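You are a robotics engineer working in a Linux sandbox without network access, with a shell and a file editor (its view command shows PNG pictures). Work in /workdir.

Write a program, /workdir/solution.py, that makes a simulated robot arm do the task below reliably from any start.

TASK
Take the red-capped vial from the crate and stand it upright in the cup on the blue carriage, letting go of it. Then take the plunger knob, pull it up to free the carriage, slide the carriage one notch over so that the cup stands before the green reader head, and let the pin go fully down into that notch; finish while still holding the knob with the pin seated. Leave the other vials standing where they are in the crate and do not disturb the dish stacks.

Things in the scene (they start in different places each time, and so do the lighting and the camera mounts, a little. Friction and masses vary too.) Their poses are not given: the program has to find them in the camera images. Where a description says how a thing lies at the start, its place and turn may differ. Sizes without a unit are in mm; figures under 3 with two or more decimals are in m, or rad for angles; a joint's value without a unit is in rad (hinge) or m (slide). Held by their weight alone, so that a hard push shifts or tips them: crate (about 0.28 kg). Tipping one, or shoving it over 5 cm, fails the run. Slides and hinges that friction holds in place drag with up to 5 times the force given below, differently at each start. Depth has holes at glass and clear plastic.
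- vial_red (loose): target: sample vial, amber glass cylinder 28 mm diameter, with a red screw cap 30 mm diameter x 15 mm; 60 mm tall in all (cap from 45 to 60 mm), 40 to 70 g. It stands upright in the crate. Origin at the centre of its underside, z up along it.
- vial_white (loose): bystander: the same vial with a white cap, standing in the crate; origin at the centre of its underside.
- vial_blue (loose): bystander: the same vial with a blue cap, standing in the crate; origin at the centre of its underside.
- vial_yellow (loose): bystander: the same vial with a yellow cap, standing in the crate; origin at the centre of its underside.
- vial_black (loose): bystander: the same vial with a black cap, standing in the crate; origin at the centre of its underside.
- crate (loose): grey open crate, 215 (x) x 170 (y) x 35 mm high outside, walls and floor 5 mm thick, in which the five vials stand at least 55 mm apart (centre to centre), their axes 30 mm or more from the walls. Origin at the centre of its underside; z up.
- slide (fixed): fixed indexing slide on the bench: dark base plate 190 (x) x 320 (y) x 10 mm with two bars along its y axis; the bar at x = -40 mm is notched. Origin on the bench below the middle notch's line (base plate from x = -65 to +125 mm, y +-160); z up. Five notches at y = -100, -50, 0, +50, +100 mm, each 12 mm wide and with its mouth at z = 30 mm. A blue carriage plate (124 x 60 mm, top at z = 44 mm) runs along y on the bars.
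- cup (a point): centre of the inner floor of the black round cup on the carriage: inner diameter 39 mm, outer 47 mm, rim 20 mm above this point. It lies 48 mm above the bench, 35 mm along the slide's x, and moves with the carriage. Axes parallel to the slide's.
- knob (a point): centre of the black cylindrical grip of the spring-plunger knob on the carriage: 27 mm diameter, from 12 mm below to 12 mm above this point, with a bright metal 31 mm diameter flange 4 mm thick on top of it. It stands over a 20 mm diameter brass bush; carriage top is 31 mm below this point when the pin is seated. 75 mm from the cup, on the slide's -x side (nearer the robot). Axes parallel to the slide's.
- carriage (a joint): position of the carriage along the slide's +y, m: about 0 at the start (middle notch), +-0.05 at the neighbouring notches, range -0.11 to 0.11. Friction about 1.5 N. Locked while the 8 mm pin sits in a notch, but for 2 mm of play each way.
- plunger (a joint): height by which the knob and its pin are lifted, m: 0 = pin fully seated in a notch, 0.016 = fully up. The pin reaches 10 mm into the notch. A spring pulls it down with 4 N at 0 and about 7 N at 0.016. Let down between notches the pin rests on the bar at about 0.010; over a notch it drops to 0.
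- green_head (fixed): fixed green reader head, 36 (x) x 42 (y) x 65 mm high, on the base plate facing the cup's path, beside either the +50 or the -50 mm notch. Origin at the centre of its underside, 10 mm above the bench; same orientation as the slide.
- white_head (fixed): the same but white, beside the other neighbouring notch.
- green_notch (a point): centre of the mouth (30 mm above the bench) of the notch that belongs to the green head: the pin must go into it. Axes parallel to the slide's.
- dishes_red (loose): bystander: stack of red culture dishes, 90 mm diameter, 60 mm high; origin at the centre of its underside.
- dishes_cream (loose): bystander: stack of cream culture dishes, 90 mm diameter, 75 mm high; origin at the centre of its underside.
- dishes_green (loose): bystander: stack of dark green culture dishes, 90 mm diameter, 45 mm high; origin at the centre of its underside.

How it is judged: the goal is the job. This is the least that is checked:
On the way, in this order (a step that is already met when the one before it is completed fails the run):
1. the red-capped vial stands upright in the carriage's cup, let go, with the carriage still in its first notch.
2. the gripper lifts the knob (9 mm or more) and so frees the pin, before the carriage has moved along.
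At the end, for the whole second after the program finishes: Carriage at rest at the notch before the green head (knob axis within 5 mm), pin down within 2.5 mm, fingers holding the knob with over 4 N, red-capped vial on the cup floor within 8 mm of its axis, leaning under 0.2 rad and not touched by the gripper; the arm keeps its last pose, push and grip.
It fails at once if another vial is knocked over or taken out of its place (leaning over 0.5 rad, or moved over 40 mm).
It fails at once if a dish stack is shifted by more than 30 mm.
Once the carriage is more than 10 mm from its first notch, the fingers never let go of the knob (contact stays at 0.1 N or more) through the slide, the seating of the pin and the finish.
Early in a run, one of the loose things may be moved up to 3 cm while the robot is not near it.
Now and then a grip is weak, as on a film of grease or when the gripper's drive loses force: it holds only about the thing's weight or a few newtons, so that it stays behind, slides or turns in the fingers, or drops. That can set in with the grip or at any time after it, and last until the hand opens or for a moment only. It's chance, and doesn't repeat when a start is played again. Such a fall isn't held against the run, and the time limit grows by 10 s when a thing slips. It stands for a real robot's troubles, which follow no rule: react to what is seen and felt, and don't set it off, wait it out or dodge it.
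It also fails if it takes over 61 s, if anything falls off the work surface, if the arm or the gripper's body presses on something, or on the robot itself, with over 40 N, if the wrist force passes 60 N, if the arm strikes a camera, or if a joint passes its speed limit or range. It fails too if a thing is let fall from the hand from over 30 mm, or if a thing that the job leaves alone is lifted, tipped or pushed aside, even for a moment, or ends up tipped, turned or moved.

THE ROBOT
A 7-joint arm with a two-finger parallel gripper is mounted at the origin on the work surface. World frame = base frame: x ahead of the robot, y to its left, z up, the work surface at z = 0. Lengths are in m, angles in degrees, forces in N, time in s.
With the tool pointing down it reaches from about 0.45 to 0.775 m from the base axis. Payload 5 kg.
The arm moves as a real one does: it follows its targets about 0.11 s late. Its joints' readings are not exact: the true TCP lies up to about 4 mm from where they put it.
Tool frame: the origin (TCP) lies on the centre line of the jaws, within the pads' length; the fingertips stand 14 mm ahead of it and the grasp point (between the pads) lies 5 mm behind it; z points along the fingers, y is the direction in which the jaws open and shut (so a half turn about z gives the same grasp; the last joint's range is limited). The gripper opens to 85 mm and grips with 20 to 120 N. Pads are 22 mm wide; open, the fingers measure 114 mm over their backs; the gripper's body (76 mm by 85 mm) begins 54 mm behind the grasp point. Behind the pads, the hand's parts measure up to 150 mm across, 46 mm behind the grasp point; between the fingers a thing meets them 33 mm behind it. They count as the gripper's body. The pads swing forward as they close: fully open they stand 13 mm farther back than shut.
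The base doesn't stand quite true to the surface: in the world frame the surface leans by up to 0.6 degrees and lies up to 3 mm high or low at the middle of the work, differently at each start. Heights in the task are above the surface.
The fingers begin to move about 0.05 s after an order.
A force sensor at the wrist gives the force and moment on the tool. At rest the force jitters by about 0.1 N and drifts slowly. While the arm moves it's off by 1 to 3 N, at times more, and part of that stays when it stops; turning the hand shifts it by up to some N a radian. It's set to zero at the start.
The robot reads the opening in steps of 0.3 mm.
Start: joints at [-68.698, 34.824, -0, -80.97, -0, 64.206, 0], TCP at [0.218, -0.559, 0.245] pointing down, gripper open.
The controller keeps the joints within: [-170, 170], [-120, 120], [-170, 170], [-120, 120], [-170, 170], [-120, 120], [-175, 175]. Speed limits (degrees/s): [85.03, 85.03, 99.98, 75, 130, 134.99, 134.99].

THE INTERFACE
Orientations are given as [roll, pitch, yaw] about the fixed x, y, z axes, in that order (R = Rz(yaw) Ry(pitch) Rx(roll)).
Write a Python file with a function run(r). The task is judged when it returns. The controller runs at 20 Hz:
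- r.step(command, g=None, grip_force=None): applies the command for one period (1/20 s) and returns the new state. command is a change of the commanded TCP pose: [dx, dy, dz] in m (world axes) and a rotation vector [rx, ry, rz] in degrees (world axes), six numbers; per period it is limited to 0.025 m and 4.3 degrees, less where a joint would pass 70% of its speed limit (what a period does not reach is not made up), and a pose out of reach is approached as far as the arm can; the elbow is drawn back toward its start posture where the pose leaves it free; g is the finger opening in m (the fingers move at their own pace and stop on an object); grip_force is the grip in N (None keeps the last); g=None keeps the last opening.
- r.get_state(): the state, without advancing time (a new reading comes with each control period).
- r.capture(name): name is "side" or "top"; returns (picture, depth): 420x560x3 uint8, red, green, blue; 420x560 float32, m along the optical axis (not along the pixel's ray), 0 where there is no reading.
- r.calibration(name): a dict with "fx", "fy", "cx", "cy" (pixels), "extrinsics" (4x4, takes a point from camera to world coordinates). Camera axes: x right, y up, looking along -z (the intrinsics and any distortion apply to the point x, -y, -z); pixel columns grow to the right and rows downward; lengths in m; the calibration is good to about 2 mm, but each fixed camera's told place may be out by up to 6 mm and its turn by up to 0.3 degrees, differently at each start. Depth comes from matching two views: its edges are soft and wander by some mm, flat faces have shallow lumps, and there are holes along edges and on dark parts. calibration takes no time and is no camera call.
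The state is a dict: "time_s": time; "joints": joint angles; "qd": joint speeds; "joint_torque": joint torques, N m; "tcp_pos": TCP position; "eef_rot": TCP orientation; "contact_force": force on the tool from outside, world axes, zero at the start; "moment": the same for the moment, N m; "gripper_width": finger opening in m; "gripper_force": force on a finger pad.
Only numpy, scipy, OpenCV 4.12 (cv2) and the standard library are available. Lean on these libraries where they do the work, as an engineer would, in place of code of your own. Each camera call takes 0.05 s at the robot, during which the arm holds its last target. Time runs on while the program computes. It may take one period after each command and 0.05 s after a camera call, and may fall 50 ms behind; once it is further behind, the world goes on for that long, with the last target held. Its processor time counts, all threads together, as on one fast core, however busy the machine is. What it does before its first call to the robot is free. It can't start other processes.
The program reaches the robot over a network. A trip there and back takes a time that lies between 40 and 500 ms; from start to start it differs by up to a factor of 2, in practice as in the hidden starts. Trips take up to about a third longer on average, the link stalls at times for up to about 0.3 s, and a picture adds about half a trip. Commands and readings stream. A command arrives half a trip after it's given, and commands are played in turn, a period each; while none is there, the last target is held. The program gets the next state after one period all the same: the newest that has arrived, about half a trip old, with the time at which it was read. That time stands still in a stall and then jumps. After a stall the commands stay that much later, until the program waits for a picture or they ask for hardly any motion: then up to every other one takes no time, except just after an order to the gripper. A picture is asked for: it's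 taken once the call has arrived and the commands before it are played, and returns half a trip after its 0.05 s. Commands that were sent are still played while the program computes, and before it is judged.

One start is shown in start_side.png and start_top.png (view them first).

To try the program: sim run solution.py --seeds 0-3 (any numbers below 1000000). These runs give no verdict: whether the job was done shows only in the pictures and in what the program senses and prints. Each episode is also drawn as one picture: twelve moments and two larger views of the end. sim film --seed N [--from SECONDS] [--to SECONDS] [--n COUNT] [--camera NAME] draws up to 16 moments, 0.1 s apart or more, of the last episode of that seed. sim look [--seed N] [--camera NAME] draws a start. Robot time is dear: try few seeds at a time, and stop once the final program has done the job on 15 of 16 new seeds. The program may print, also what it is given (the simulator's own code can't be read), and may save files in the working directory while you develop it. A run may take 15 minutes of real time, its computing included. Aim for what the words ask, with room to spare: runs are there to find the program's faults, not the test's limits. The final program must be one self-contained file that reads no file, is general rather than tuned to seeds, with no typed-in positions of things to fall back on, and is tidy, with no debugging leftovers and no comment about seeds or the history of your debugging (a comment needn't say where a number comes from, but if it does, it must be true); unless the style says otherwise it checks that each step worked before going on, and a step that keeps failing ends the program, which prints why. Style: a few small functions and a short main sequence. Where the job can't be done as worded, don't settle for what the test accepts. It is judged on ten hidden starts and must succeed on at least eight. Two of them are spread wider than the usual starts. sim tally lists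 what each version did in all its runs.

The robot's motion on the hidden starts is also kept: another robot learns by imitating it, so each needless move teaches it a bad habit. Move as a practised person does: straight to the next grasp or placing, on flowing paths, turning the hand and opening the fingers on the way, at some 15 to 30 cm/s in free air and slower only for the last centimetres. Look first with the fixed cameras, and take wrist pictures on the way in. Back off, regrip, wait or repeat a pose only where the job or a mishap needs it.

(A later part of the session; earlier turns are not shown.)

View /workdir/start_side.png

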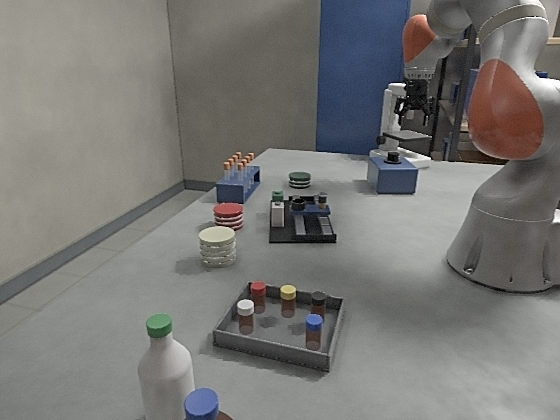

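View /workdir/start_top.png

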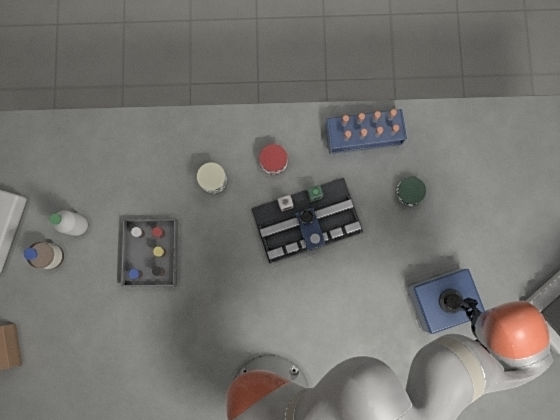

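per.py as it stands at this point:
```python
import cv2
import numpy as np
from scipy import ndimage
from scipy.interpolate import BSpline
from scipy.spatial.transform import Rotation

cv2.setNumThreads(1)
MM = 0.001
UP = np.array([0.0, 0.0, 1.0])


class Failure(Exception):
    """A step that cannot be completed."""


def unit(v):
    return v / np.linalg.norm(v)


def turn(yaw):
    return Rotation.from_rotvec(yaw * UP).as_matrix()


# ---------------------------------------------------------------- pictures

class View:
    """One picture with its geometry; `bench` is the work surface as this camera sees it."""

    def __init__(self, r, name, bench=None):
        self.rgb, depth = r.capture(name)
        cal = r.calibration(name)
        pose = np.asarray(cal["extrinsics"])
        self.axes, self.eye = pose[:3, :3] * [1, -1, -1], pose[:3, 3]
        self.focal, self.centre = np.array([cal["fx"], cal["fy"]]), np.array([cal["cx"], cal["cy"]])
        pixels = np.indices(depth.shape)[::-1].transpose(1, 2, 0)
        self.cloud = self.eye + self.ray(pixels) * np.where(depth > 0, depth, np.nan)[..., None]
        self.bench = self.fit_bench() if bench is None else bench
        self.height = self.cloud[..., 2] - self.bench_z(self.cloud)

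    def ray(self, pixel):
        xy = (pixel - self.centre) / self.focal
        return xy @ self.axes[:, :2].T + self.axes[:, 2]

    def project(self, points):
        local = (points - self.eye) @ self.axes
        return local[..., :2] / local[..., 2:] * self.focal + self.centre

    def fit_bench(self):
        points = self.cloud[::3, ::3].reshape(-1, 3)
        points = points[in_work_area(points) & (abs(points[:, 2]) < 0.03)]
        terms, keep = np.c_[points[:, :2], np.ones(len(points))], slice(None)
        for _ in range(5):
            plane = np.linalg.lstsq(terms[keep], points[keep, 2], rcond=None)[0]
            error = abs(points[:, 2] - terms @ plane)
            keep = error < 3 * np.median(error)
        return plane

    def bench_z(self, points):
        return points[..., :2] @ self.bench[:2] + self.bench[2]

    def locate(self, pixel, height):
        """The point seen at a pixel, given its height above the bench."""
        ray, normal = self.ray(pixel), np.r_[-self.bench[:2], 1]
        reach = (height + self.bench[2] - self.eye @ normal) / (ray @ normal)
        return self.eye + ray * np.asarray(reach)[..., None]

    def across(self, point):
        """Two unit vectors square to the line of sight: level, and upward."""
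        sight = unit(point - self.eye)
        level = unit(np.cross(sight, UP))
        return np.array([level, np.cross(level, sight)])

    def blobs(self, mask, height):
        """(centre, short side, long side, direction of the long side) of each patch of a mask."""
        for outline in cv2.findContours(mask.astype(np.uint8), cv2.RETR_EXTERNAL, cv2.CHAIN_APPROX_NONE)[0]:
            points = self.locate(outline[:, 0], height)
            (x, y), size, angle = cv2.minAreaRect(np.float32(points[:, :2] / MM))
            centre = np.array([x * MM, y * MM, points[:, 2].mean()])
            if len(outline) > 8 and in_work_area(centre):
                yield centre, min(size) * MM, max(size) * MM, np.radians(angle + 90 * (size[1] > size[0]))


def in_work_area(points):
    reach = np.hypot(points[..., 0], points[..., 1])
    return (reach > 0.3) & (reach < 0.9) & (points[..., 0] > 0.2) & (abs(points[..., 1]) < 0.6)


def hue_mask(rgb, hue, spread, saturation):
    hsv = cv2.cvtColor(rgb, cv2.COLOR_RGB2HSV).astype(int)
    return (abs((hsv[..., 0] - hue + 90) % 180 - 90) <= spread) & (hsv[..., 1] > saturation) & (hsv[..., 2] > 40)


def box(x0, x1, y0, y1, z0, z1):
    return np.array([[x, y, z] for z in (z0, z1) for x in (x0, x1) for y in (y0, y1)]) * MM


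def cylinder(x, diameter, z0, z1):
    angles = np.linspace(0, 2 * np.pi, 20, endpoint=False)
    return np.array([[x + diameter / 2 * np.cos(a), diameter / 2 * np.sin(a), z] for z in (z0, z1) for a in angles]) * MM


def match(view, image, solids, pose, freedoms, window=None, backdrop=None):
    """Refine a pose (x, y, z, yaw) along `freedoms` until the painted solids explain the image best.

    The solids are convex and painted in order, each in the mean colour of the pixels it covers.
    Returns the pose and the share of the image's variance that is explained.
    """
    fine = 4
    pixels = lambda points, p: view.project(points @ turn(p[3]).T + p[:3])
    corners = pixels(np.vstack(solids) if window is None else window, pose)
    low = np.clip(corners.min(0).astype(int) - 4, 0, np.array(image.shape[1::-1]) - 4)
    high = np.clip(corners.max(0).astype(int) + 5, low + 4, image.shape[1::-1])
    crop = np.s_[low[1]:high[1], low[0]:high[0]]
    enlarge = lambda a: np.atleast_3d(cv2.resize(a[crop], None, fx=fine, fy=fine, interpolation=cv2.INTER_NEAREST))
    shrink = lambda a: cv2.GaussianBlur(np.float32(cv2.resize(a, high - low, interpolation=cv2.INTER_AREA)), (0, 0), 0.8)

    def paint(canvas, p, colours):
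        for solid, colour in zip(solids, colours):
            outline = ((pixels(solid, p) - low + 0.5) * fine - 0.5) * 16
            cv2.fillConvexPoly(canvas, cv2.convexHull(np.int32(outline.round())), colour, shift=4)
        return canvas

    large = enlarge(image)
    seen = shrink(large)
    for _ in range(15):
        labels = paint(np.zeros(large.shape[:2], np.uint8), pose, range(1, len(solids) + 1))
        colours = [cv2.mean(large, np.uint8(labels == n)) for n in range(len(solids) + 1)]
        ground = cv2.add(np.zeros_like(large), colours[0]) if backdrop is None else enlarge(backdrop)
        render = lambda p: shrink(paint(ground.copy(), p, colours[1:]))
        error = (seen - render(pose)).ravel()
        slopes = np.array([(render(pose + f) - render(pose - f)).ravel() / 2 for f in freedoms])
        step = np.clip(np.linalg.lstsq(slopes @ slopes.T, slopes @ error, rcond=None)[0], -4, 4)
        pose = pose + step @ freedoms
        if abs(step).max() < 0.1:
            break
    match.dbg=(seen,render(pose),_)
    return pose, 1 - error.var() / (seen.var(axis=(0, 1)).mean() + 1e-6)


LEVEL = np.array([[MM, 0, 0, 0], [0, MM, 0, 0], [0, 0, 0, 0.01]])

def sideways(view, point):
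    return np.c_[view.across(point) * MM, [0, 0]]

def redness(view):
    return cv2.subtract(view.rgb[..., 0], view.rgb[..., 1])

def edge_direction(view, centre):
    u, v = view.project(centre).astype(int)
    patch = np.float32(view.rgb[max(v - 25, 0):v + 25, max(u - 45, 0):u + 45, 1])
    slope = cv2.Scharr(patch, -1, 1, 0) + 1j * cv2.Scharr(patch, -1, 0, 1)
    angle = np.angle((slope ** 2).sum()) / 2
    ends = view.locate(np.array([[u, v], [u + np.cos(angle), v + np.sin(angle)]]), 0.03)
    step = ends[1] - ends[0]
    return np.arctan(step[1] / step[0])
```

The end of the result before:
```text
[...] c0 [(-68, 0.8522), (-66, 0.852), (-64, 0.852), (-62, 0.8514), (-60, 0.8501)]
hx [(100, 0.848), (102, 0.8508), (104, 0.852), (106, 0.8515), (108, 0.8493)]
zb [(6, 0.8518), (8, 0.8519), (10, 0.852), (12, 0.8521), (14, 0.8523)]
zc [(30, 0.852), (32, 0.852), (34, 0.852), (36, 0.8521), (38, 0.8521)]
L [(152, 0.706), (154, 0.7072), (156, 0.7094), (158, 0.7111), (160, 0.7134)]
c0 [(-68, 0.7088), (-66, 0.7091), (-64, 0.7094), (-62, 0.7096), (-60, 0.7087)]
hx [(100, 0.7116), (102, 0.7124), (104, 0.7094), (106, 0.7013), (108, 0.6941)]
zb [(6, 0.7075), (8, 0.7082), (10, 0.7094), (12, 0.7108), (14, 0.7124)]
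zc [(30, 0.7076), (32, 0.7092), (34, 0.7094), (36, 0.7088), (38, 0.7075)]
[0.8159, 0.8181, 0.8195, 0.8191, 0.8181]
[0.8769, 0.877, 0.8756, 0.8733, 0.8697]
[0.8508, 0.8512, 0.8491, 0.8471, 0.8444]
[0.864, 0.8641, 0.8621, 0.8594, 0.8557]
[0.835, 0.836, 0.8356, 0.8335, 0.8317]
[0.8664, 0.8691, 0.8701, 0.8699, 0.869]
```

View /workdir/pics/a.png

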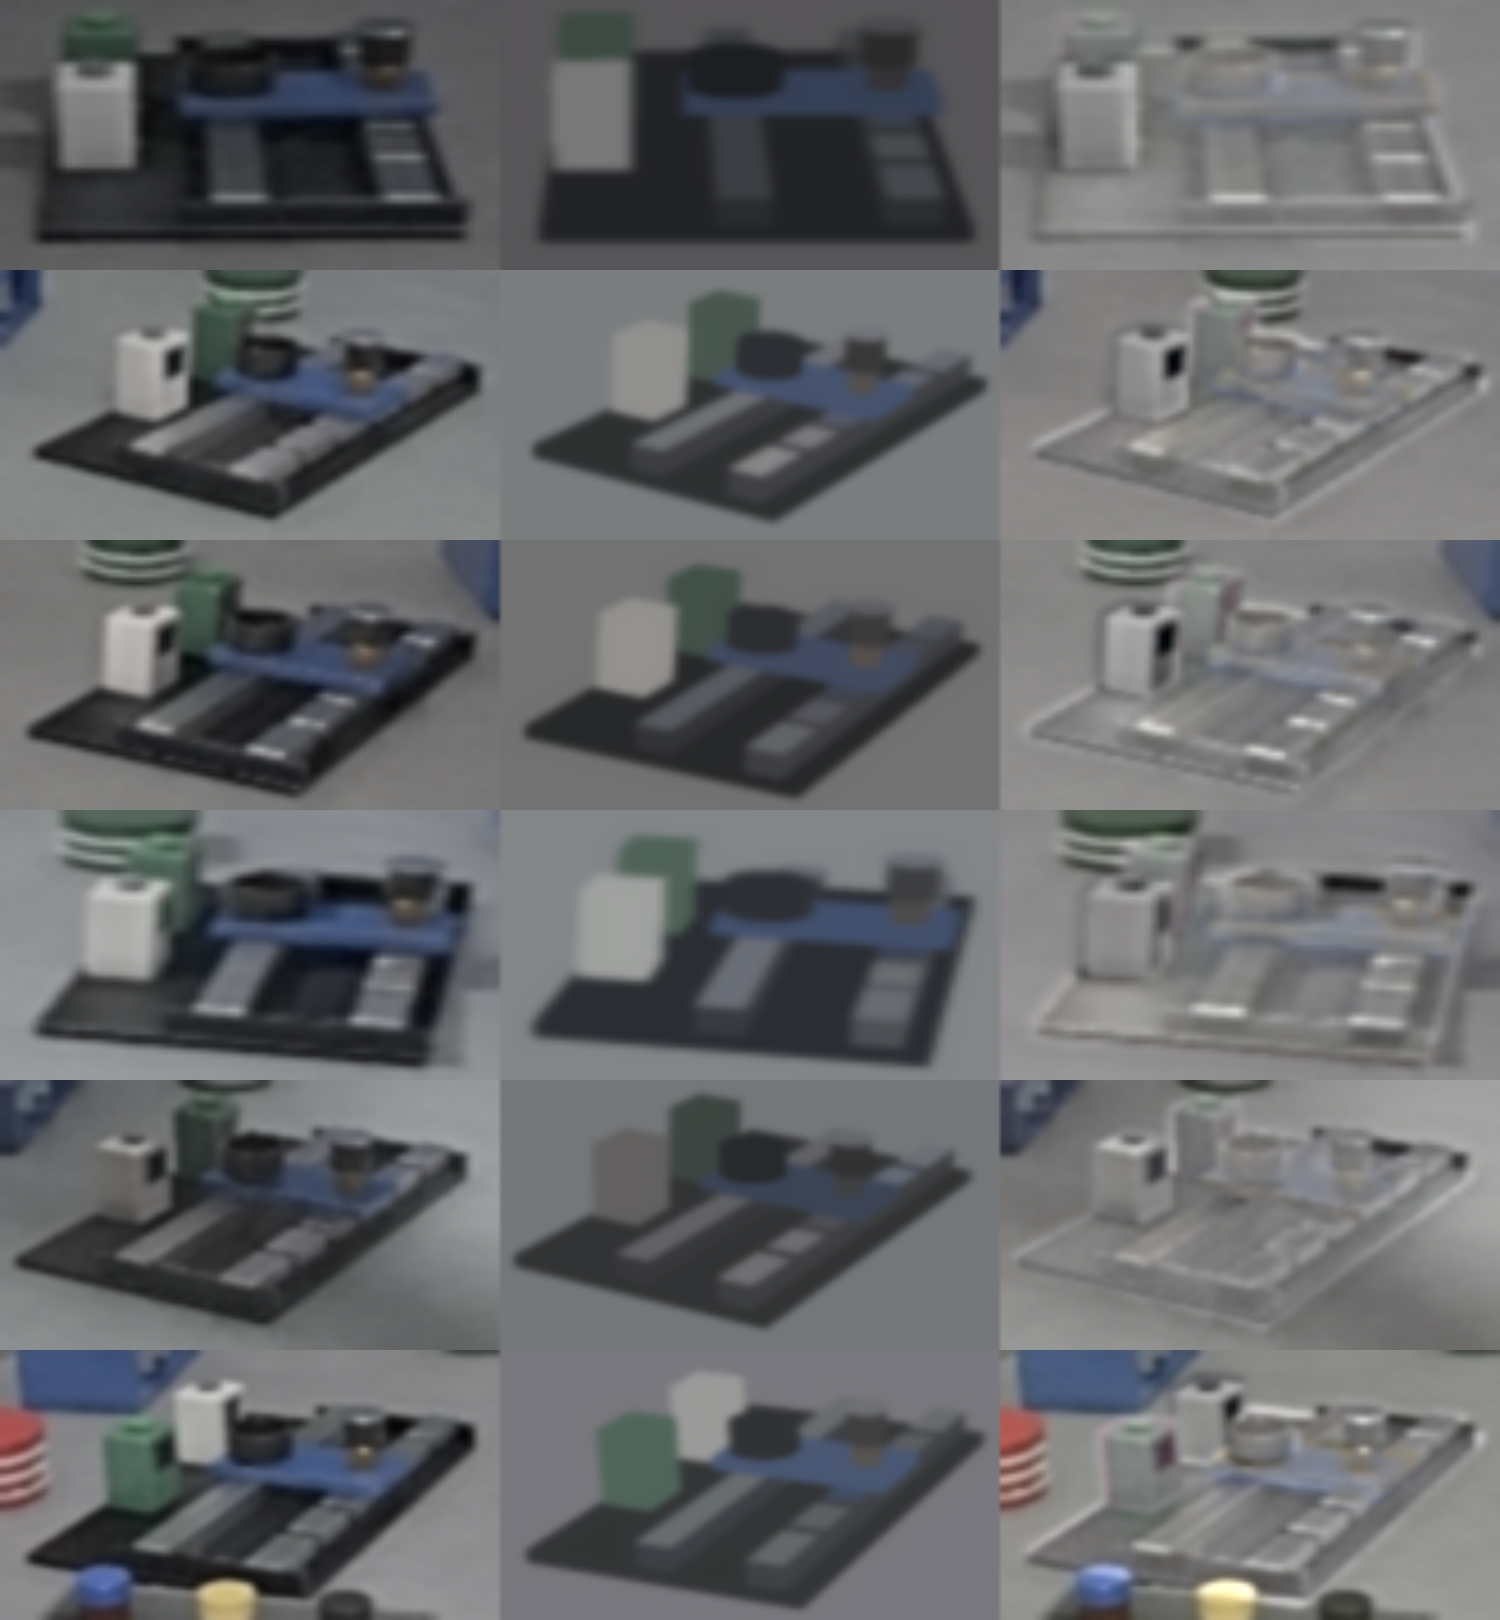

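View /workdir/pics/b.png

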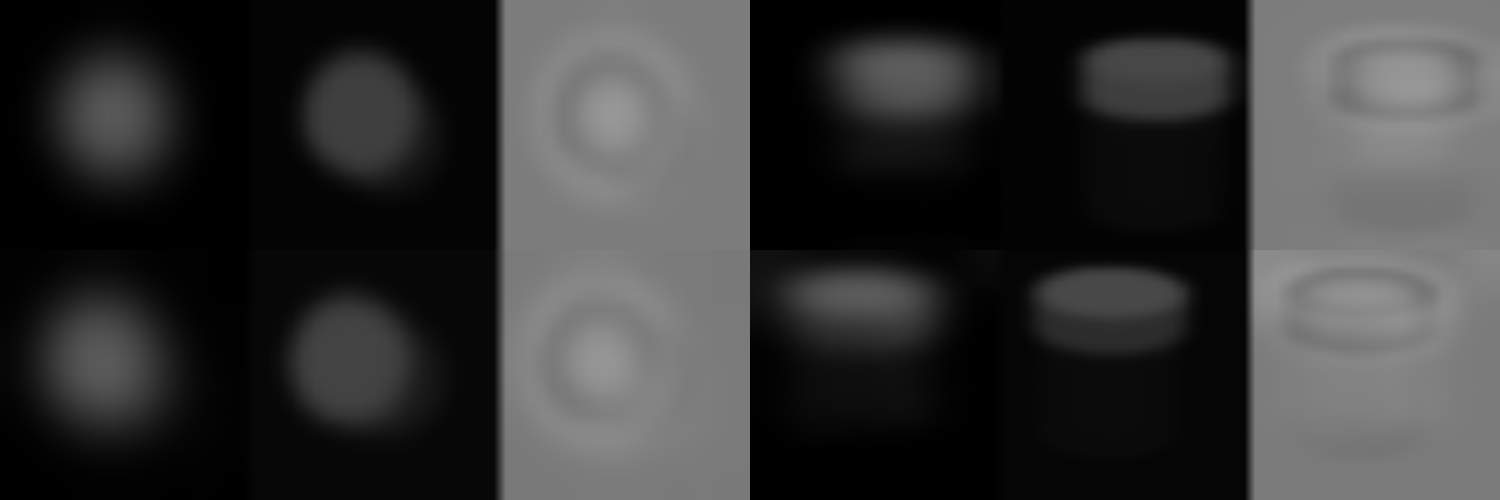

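```bash
cd /workdir; cat > solution.py <<'E'
"""Stand the red-capped vial in the carriage's cup, then index the carriage to the green head.

The top camera maps the bench. The side camera, which sees hand and work together, ties that map
to the arm. The wrist force guides every contact.
"""
from types import SimpleNamespace

import cv2
import numpy as np
from scipy import ndimage
from scipy.interpolate import BSpline
from scipy.spatial.transform import Rotation

cv2.setNumThreads(1)

MM = 0.001
PERIOD = 0.05
UP = np.array([0.0, 0.0, 1.0])
LEVEL = np.array([[MM, 0, 0, 0], [0, MM, 0, 0], [0, 0, 0, 0.01]])  # pose steps: x, y, yaw

VIAL_HEIGHT = 60 * MM
CAP_IN_CRATE = 65 * MM                   # top of a cap above the bench
CUP = np.array([35, 0, 48]) * MM         # in the slide's frame
KNOB = np.array([-40, 0, 75]) * MM
CUP_DEPTH = 20 * MM
NOTCH_PITCH = 50 * MM
KNOB_LIFT = 13.5 * MM
CAP_GRIP_DEPTH = 9 * MM                  # TCP below the top of the cap
OPENING = 48 * MM


class Failure(Exception):
    """A step that cannot be completed."""


def unit(v):
    return v / np.linalg.norm(v)


def turn(yaw):
    return Rotation.from_rotvec(yaw * UP).as_matrix()


def downward(yaw):
    return Rotation.from_euler("xyz", [np.pi, 0, yaw])


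def box(x0, x1, y0, y1, z0, z1):
    return np.array([[x, y, z] for z in (z0, z1) for x in (x0, x1) for y in (y0, y1)]) * MM


def cylinder(x, diameter, z0, z1):
    rim = x + diameter / 2 * np.exp(2j * np.pi * np.arange(20) / 20)
    return np.array([[p.real, p.imag, z] for z in (z0, z1) for p in rim]) * MM


# Convex solids in painting order. Origins: the slide's own, the top of the cap, the TCP.
SLIDE = [box(-65, 125, -160, 160, 0, 10), box(-55, 50, -160, -154, 10, 36),
         box(23, 47, -154, 154, 10, 30), box(23, 47, -154, 154, 30, 30), box(-52, -28, -154, 154, 10, 30),
         *[box(-52, -28, a, b, 30, 30) for a, b in ((-154, -106), (-94, -56), (-44, 44), (56, 94), (106, 154))],
         box(-55, 50, 154, 160, 10, 36), box(84, 120, -71, -29, 10, 75), box(84, 120, 29, 71, 10, 75),
         box(-64, 60, -30, 30, 34, 44), cylinder(35, 47, 44, 68),
         cylinder(-40, 20, 44, 62), cylinder(-40, 27, 63, 87), cylinder(-40, 31, 90, 91)]
VIAL = [cylinder(0, 28, -60, -15), cylinder(0, 30, -15, 0), cylinder(0, 30, 0, 0)]
WRIST = [cylinder(0, 72, 90, 156), cylinder(0, 74, 157, 190)]


# ---------------------------------------------------------------- seeing

class View:
    """One picture with its geometry; `bench` is the work surface's plane as this camera sees it."""

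    def __init__(self, r, name, bench=None):
        self.rgb, depth = r.capture(name)
        self.red = cv2.subtract(self.rgb[..., 0], self.rgb[..., 1])
        cal = r.calibration(name)
        pose = np.asarray(cal["extrinsics"])
        self.axes, self.eye = pose[:3, :3] * [1, -1, -1], pose[:3, 3]
        self.focal, self.centre = np.array([cal["fx"], cal["fy"]]), np.array([cal["cx"], cal["cy"]])
        pixels = np.argwhere(depth > 0)[:, ::-1]
        cloud = self.eye + self.ray(pixels) * depth[depth > 0][:, None]
        self.cloud = cloud[in_work_area(cloud)]
        self.bench = fit_plane(self.cloud[abs(self.cloud[:, 2]) < 0.03][::5]) if bench is None else bench
        self.cloud[:, 2] -= self.bench_z(self.cloud)

    def ray(self, pixel):
        return (pixel - self.centre) / self.focal @ self.axes[:, :2].T + self.axes[:, 2]

    def project(self, points):
        local = (points - self.eye) @ self.axes
        return local[..., :2] / local[..., 2:] * self.focal + self.centre

    def bench_z(self, points):
        return points[..., :2] @ self.bench[:2] + self.bench[2]

    def locate(self, pixel, height):
        """The point seen at a pixel, given its height above the bench."""
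        ray, normal = self.ray(pixel), np.r_[-self.bench[:2], 1]
        return self.eye + ray * (height + self.bench[2] - self.eye @ normal) / (ray @ normal)

    def sideways(self, point):
        """The level direction square to the line of sight."""
        return unit(np.cross(point[:3] - self.eye, UP))

    def upright(self, point):
        """Pose steps that keep the range: sideways and up."""
        return np.c_[[self.sideways(point), UP], [0, 0]] * MM

    def patches(self, mask, height, smallest, largest):
        """Centres of the mask's patches whose area, in square mm, is within the limits."""
        _, _, stats, centres = cv2.connectedComponentsWithStats(np.uint8(mask))
        for count, pixel in zip(stats[1:, cv2.CC_STAT_AREA], centres[1:]):
            point = self.locate(pixel, height)
            area = count * ((point - self.eye) @ self.axes[:, 2] / self.focal[0] / MM) ** 2
            if smallest < area < largest and in_work_area(point):
                yield point

    def hue_mask(self, hue, spread, saturation):
        h, s, v = np.int16(cv2.split(cv2.cvtColor(self.rgb, cv2.COLOR_RGB2HSV)))
        return (abs((h - hue + 90) % 180 - 90) <= spread) & (s > saturation) & (v > 40)


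def in_work_area(points):
    x, y = points[..., 0], points[..., 1]
    return (x > 0.22) & (abs(y) < 0.6) & (x * x + y * y < 0.9 ** 2)


def fit_plane(points):
    terms, keep = np.c_[points[:, :2], np.ones(len(points))], slice(None)
    for _ in range(5):
        plane = np.linalg.lstsq(terms[keep], points[keep, 2], rcond=None)[0]
        error = abs(points[:, 2] - terms @ plane)
        keep = error < 3 * np.median(error)
    return plane


def match(view, image, solids, pose, steps, window=None, backdrop=None):
    """Refine a pose (x, y, z, yaw) along `steps` until the painted solids explain the image best.

    Each solid is painted in the mean colour of the pixels it covers, over a flat ground or a
    backdrop. Returns the pose and the share of the image's variance that is explained.
    """
    fine, size = 4, np.array(image.shape[1::-1])
    pixels = lambda points, p: view.project(points @ turn(p[3]).T + p[:3])
    corners = pixels(np.vstack(solids) if window is None else window, pose)
    low = np.clip(corners.min(0).astype(int) - 5, 0, size - 4)
    high = np.clip(corners.max(0).astype(int) + 6, low + 4, size)
    enlarge = lambda a: a[low[1]:high[1], low[0]:high[0]].repeat(fine, 0).repeat(fine, 1)
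    shrink = lambda a: cv2.GaussianBlur(np.float32(cv2.resize(a, high - low, interpolation=cv2.INTER_AREA)), (0, 0), 0.8)

    def paint(canvas, p, colours):
        for solid, colour in zip(solids, colours):
            outline = ((pixels(solid, p) - low + 0.5) * fine - 0.5) * 16
            cv2.fillConvexPoly(canvas, cv2.convexHull(np.int32(outline.round())), colour, shift=4)
        return canvas

    large = enlarge(image)
    seen = shrink(large)
    for _ in range(12):
        labels = paint(np.zeros(large.shape[:2], np.uint8), pose, range(1, len(solids) + 1))
        colours = [cv2.mean(large, np.uint8(labels == n)) for n in range(len(solids) + 1)]
        ground = cv2.add(np.zeros_like(large), colours[0]) if backdrop is None else enlarge(backdrop)
        render = lambda p: shrink(paint(ground.copy(), p, colours[1:]))
        error = (seen - render(pose)).ravel()
        slopes = np.array([(render(pose + s) - render(pose - s)).ravel() / 2 for s in steps])
        change = np.clip(np.linalg.lstsq(slopes @ slopes.T, slopes @ error, rcond=None)[0], -4, 4)
        pose = pose + change @ steps
        if abs(change).max() < 0.15:
            break
    match.dbg=(seen,render(pose),_) #DBG
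    return pose, 1 - error.var() / (seen.var(axis=(0, 1)).mean() + 1e-6)


def bar_normal(top, point):
    """The slide's yaw, from the dominant direction of the edges around the carriage."""
    pixel = top.project(point)
    patch = cv2.getRectSubPix(top.rgb[..., 1].copy(), (90, 50), pixel, patchType=cv2.CV_32F)
    slope = cv2.Scharr(patch, -1, 1, 0) + 1j * cv2.Scharr(patch, -1, 0, 1)
    angle = np.angle((slope ** 2).sum()) / 2
    normal = top.locate(pixel + [np.cos(angle), np.sin(angle)], 0) - top.locate(pixel, 0)
    return np.arctan(normal[1] / normal[0])


def find_slide(top):
    """The slide's pose, and the side (+1 or -1 along its y) on which the green head stands."""
    fits = []
    for blue in top.patches(top.hue_mask(110, 12, 60), 44 * MM, 2000, 8000):
        yaw = bar_normal(top, blue)
        fits.append(match(top, top.rgb, SLIDE, np.r_[blue + turn(yaw) @ [8 * MM, 0, -44 * MM], yaw], LEVEL))
    pose, quality = max(fits, key=lambda fit: fit[1], default=(None, 0))
    if quality < 0.6:
        raise Failure("the slide is not to be seen")
    greens = []
    for side in (1, -1):
        pixel = top.project(pose[:3] + turn(pose[3]) @ [102 * MM, side * NOTCH_PITCH, 75 * MM])
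        red, green, blue = cv2.mean(cv2.getRectSubPix(top.rgb, (9, 9), pixel))[:3]
        greens.append(green / (red + blue))
    if abs(greens[0] - greens[1]) < 0.04:
        raise Failure("the green head cannot be told from the white one")
    return pose, 1 if greens[0] > greens[1] else -1


def find_cap(view, height, near=None, within=0.06):
    """Top of the red cap of a vial that stands with it `height` above the bench, or None."""
    fits = []
    for point in view.patches(view.hue_mask(0, 5, 80) & (view.red > 35), height - 6 * MM, 250, 1600):
        if near is None or np.linalg.norm((point - near)[:2]) < within:
            fits.append(match(view, view.red, VIAL, np.r_[point + 6 * MM * UP, 0], LEVEL[:2]))
    pose, quality = max(fits, key=lambda fit: fit[1], default=(None, 0))
    return pose[:3] if quality > 0.6 else None


def hand_offset(side, empty, tcp):
    """Where the side camera sees the hand, less where the arm says it is."""
    pose, quality = match(side, side.rgb, WRIST, np.r_[tcp, 0], side.upright(tcp),
                          cylinder(0, 72, 128, 148), empty.rgb)
    print('hand',((pose[:3]-tcp)*1e3).round(1),quality,match.dbg[2]) #DBG
    if quality < 0.4 or np.linalg.norm(pose[:3] - tcp) > 20 * MM:
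        raise Failure("the side camera does not find the hand")
    return pose[:3] - tcp


def obstacles(view, cap):
    """Outline points, relative to the red cap, of what else stands about as high as it does."""
    cell, cells = 2 * MM, 100
    points = view.cloud[(view.cloud[:, 2] > 45 * MM) & (view.cloud[:, 2] < 85 * MM), :2] - cap[:2]
    grid = np.histogram2d(*points.T, cells, [[-cell * cells / 2, cell * cells / 2]] * 2)[0]
    grid = ndimage.gaussian_filter(grid, 3)
    centres = (np.indices(grid.shape).transpose(1, 2, 0) + 0.5 - cells / 2) * cell
    distance = np.linalg.norm(centres, axis=2)
    own = np.where(distance < 20 * MM, grid, 0)
    peaks = (grid == ndimage.maximum_filter(grid, 9)) & (grid > 0.25 * own.max()) & (distance > 35 * MM)
    return centres[peaks]


def clearance(yaw, others):
    """The least gap between the open fingers and the other vials."""
    local = abs(others @ turn(yaw)[:2, :2])
    gaps = np.maximum(local - [12 * MM, OPENING / 2 + 15 * MM], 0)
    return np.linalg.norm(gaps, axis=1).min(initial=1.0) - 15 * MM


def grasp_yaw(side, cap, others):
    """A yaw that keeps the fingers off the neighbours and, if it can, leaves the cap in sight."""
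    sight = cap - side.eye
    facing = np.arctan2(sight[1], sight[0])
    turns = np.radians(np.arange(-50, 130, 3))
    costs = [abs(np.sin(t)) + 0.05 * abs(t) + 0.25 * max(12 - clearance(facing + t, others) / MM, 0) for t in turns]
    return facing + turns[np.argmin(costs)]


# ---------------------------------------------------------------- moving

class Arm:
    """The commanded pose, and smooth motion of it."""

    def __init__(self, r):
        self.r, self.state = r, r.get_state()
        self.position = np.array(self.state["tcp_pos"])
        self.rotation = Rotation.from_euler("xyz", self.state["eef_rot"], degrees=True)
        self.opening, self.squeeze, self.zero = None, None, np.zeros(6)

    force = property(lambda self: self.state["contact_force"] - self.zero[:3])
    moment = property(lambda self: self.state["moment"] - self.zero[3:])
    width = property(lambda self: self.state["gripper_width"])

    def step(self, position=None, rotation=None):
        position = self.position if position is None else position
        rotation = self.rotation if rotation is None else rotation
        command = np.r_[position - self.position, (rotation * self.rotation.inv()).as_rotvec(degrees=True)]
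        self.state = self.r.step(command, self.opening, self.squeeze)
        self.position, self.rotation = position, rotation

    def hold(self, periods):
        for _ in range(periods):
            self.step()

    def settle(self):
        """Wait for the arm to catch up with its target."""
        for _ in range(30):
            if np.linalg.norm(self.state["tcp_pos"] - self.position) < 0.4 * MM:
                return
            self.step()
        raise Failure("the arm does not reach its target")

    def tare(self):
        self.zero = np.r_[self.state["contact_force"], self.state["moment"]]

    def move(self, *points, rotation=None, speed=0.3, turning=(0, 1), stop=None):
        """Sweep to the last point, rounding off the others. False if `stop` cut the move short.

        The hand turns to `rotation` during the share `turning` of the path.
        """
        corners = np.array([self.position, *points])
        degree = min(2, len(points))
        knots = np.r_[[0] * degree, np.linspace(0, 1, len(corners) - degree + 1), [1] * degree]
        curve = BSpline(knots, corners, degree)(np.linspace(0, 1, 200))
        along = np.r_[0, np.cumsum(np.linalg.norm(np.diff(curve, axis=0), axis=1) + 1e-9)]
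        start = self.rotation
        swing = np.zeros(3) if rotation is None else (rotation * start.inv()).as_rotvec()
        cruise = max(along[-1] / speed, np.linalg.norm(swing) / np.radians(75) / (turning[1] - turning[0]))
        ramp = min(0.2 + 1.5 * speed, 0.15 + cruise)
        times = np.arange(PERIOD / 2, cruise + ramp, PERIOD)
        pace = np.sin(np.pi / 2 * np.minimum(np.minimum(times, times[::-1]) / ramp, 1)) ** 2
        for share in np.cumsum(pace) / pace.sum():
            turned = np.interp(share, turning, (0, 1))
            self.step(np.array([np.interp(share * along[-1], along, c) for c in curve.T]),
                      Rotation.from_rotvec(swing * turned) * start)
            if stop and stop():
                return False
        return True

    def close(self, squeeze):
        self.opening, self.squeeze = 0.0, squeeze
        widths = []
        for _ in range(40):
            self.step()
            widths.append(self.width)
            if len(widths) > 4 and widths[-3] - widths[-1] < 0.5 * MM and widths[-1] < widths[0] - 2 * MM:
                break


def around_base(a, b, height):
    """A point midway between two others that keeps the path clear of the arm's own base."""
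    middle = (a + b)[:2] / 2
    return np.r_[unit(middle) * max(np.linalg.norm(middle), 0.53), height]


# ---------------------------------------------------------------- the job

def run(r):
    arm = Arm(r)
    top, side = View(r, "top"), View(r, "side")
    top.bench = top.bench - [0, 0, top.bench_z(np.array([0.55, 0.1]))]
    slide, green = find_slide(top)
    cap_top = find_cap(top, CAP_IN_CRATE)
    cap_side = find_cap(side, CAP_IN_CRATE, cap_top)
    print('t',r.get_state()['time_s'],'slide',slide,green,cap_top,(cap_side-cap_top)*1e3)
    others = obstacles(top, cap_top)
    yaw = grasp_yaw(side, cap_top, others)
    print(others.round(3),obstacles(side,cap_side).round(3),np.degrees(yaw),clearance(yaw,others))
    half = (cap_top - cap_side) * [.5, .5, 0]
    hover = np.r_[(cap_side + half)[:2], 0.12]
    arm.opening = OPENING
    arm.move(around_base(arm.position, hover, 0.2), hover + 0.05 * UP, hover, rotation=downward(yaw), turning=(0, .9))
    arm.settle()
    view = View(r, "side", side.bench)
    seen = find_cap(view, CAP_IN_CRATE, cap_side)
    print('moved',(seen-cap_side)*1e3, obstacles(view,seen).round(3))
    fit = match(view, view.red, VIAL, np.r_[seen + half, 0], view.upright(seen))[0][:3]
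    cap = fit - hand_offset(view, side, arm.position)
    shift = cap - (cap_top + seen - cap_side)
    print('cap',cap,'shift',shift*1e3)
    grip = cap - CAP_GRIP_DEPTH * UP
    arm.move(np.r_[grip[:2], .1], grip, speed=0.15)
    arm.settle()
    View(r, "side", side.bench)
    arm.tare()
    arm.close(30)
    print('closed',arm.state['time_s'],arm.width,arm.force)
    View(r, "side", side.bench)
    cup = slide[:3] + shift + turn(slide[3]) @ CUP
    above = cup + (VIAL_HEIGHT - CAP_GRIP_DEPTH + CUP_DEPTH + 0.02) * UP
    arm.move(np.r_[grip[:2], 0.19], np.r_[above[:2], 0.2], above, speed=0.25)
    arm.settle()
    view = View(r, "side", side.bench)
    off = hand_offset(view, side, arm.position)
    p0 = np.r_[slide[:3] + shift + off, slide[3]]
    p, q = match(side, side.rgb, SLIDE, p0, side.upright(cup))
    print('slide side', (p - p0) * 1e3, q)
    p0 = np.r_[arm.position + off + CAP_GRIP_DEPTH * UP, 0]
    h, q = match(view, view.red, VIAL, p0, view.upright(cup))
    print('held', (h - p0) * 1e3, q)
    held = h[:3] - off - arm.position
    origin = p[:3] - off
    cup = origin + turn(slide[3]) @ CUP
    goal = cup + VIAL_HEIGHT * UP - held
    arm.tare()
    arm.move(goal + 0.025 * UP, speed=0.1)
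    ok = arm.move(goal + 0.004 * UP, speed=0.04, stop=lambda: arm.force[2] > 3)
    ok = ok and arm.move(goal - 0.006 * UP, speed=0.01, stop=lambda: arm.force[2] > 3)
    print('touch',arm.state['time_s'], (arm.state['tcp_pos']-goal)*1e3,(arm.position-goal)*1e3, arm.force, arm.moment)
    arm.hold(8)
    print('touch', (arm.state['tcp_pos']-goal)*1e3, arm.force, arm.moment)
    arm.opening = OPENING
    arm.hold(6)
    knob = origin + turn(slide[3]) @ KNOB
    arm.move(arm.position + 0.055 * UP, knob + 0.085 * UP, knob, rotation=downward(slide[3]), speed=.15, turning=(.2, .8))
    arm.settle()
    view = View(r, "side", side.bench)
    off2 = hand_offset(view, side, arm.position)
    p0 = np.r_[cup + off + VIAL_HEIGHT * UP, 0]
    h, q = match(view, view.red, VIAL, p0, view.upright(cup))
    print('placed', (h - p0) * 1e3, q)
    arm.tare()
    print('knob close',arm.state['time_s'])
    arm.close(20)
    arm.hold(5)
    print('closed',arm.width,arm.force)
    y = turn(slide[3])[:, 1] * green
    arm.move(arm.position + KNOB_LIFT * UP, speed=.04)
    arm.hold(5)
    print('lifted',arm.state['time_s'],arm.force)
    arm.move(arm.position + NOTCH_PITCH * y, speed=.05, stop=lambda: abs(arm.force @ y) > 15)
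    arm.hold(5)
    print('slid',arm.state['time_s'],arm.force)
    arm.move(arm.position - (KNOB_LIFT+.002) * UP, speed=.015, stop=lambda: arm.force[2] > 3)
    arm.hold(8)
    print('down',arm.state['time_s'],arm.force,(arm.position-knob)*1e3)
    arm.move(arm.position + .008 * y, speed=.008, stop=lambda: abs(arm.force @ y) > 15)
    arm.hold(8)
E
cat > wrap.py <<'E'

# ---- test wrapper
import pickle as _p, time as _t
_run = run
class _Spy:
    def __init__(s, r): s.r=r; s.log=[]; s.pics=[]; s.cmd=np.array(r.get_state()['tcp_pos']); s.cal={n:r.calibration(n) for n in('top','side')}
    def step(s,c,g=None,f=None):
        st=s.r.step(c,g,f); s.cmd=s.cmd+np.asarray(c)[:3]; s.log.append((s.cmd,g,f,st)); return st
    def get_state(s): return s.r.get_state()
    def calibration(s,n): return s.r.calibration(n)
    def capture(s,n):
        o=s.r.capture(n); s.pics.append((n,o,s.cmd,s.r.get_state())); return o
def run(r):
    np.set_printoptions(precision=4,suppress=True,linewidth=200)
    s=_Spy(r)
    try: _run(s)
    finally:
        k='%06d'%int(abs(s.cal['top']['extrinsics'][0][3])*1e6); print('LOG',k)
        _p.dump((s.log,s.pics,s.cal),open('data/r%s.pkl'%k,'wb'))
E
cat > tr.py <<'E'
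import pickle,sys,numpy as np
np.set_printoptions(precision=1,suppress=True,linewidth=200,floatmode='fixed')
log,pics,cal=pickle.load(open('data/r%s.pkl'%sys.argv[1],'rb'))
a,b=float(sys.argv[2]),float(sys.argv[3]);k=int(sys.argv[4]) if len(sys.argv)>4 else 1
for c,g,f,s in log[::k]:
    if a<=s['time_s']<=b: print('%.2f'%s['time_s'],c*1e3,(s['tcp_pos']-c)*1e3,'F',s['contact_force'],'M',s['moment']*1e2,'w %.1f gf %.1f'%(s['gripper_width']*1e3,s['gripper_force']),g)
E
cat solution.py wrap.py > test.py; sim run test.py --seeds 0-1
```

```text
seed 0: ran (20.92 s, 0.19 s of it while the program computed)
  peaks (forces smoothed over 0.04 s; joint_speed as a share of its limit): {'wrist_N': 45.51, 'joint_speed': 0.39}
  printed:
    t 0.35 slide [ 0.5065 -0.214  -0.0021 -0.293 ] -1 [0.5226 0.2191 0.0659] [-7.9671  0.3645 -0.7476]
    [[-0.057  0.005]
     [-0.025  0.079]
     [ 0.059 -0.031]
     [ 0.093  0.029]] [[-0.061  0.021]
     [-0.031  0.093]
     [ 0.061 -0.021]
     [ 0.089  0.041]] -52.41625591990299 0.0119093498654087
    moved [-0.0449  0.0216  0.0035] [[-0.061  0.021]
     [-0.031  0.093]
     [ 0.061 -0.021]
     [ 0.089  0.039]]
    hand [0.  0.  3.6] 0.83841205 2
    cap [0.515  0.2181 0.0611] shift [-7.5477 -0.9789 -4.7522]
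    closed 5.875 0.028987 [-0.0939  0.0603  2.9448]
    hand [2.1 0.5 2.9] 0.90294623 2
    slide side [-0.0566 -0.0124  0.5036  0.    ] 0.7286803
    held [-1.6685 -0.3666 -2.2124  0.    ] 0.89346933
    touch 10.9417 [ 0.0246 -0.0273  0.7878] [ 0.  0. -1.] [-1.2726 -1.1527 12.8175] [-0.2454  0.2577 -0.0068]
    touch [ 0.6851 -0.38    0.3246] [-7.0477  1.8981 45.5452] [ 0.1484  1.3588 -0.0263]
    hand [1.4 0.2 4. ] 0.8565284 2
    placed [ 2.4795  0.5446 -0.1964  0.    ] 0.91322947
    knob close 13.3917
    closed 0.029560999999999997 [-2.3525 -2.3514  7.5263]
    lifted 15.0 [ 0.4743 -3.3919 -7.1428]
    slid 16.55 [ 2.4773  4.1069 -7.1276]
    down 18.15 [-6.7827  1.2547 36.1548] [-14.4431 -47.8685  -1.9767]
    LOG 321087
seed 1: ran (20.9 s, 0.07 s of it while the program computed)
  peaks (forces smoothed over 0.04 s; joint_speed as a share of its limit): {'wrist_N': 47.05, 'joint_speed': 0.52}
  printed:
    t 0.2833 slide [ 0.5065 -0.1169 -0.0008  0.2702] -1 [0.5378 0.3276 0.0663] [  5.4352 -15.0437  -5.736 ]
    [[-0.015  0.081]
     [ 0.065  0.013]] [[-0.015  0.085]
     [ 0.059  0.025]] -73.2018470917913 0.01198338511512017
    moved [-0.544   1.3532  0.0029] [[-0.013  0.083]
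     [ 0.059  0.023]]
    hand [1.3 0.5 5.2] 0.65909183 3
    cap [0.5385 0.3208 0.0601] shift [ 1.1948 -8.1301 -6.2394]
    closed 5.8583 0.028987 [-0.3824 -0.1491  3.9244]
    hand [1.6 0.4 7.3] 0.72242516 11
    slide side [-1.0258 -0.2491  0.8679  0.    ] 0.75311667
    held [-1.5728 -0.3819 -6.6526  0.    ] 0.92368495
    touch 10.7917 [ 0.0588 -0.0101 -1.0588] [ 0.      0.     -2.5232] [ 0.0685  1.033  10.6364] [0.0499 0.0209 0.0024]
    touch [ 0.4412 -0.0499 -1.5242] [-7.07    2.9684 39.4909] [ 0.1958  1.6401 -0.0569]
    hand [1.3 0.2 8. ] 0.70409256 3
    placed [ 0.761  0.184 -0.765  0.   ] 0.901969
    knob close 13.9917
    closed 0.03157 [  4.6213 -36.6317  16.2012]
    lifted 15.6083 [ 3.4579 -6.1085 -6.8887]
    slid 17.1583 [-0.1805  6.9808 -6.6551]
    down 17.9583 [-4.2336 -5.1264 41.1551] [ 13.3444 -48.1864   9.1445]
    LOG 318063
seed 0 drawn, picture: /workdir/pics/film_9_0.png
seed 1 drawn, picture: /workdir/pics/film_9_1.png
2 run
```

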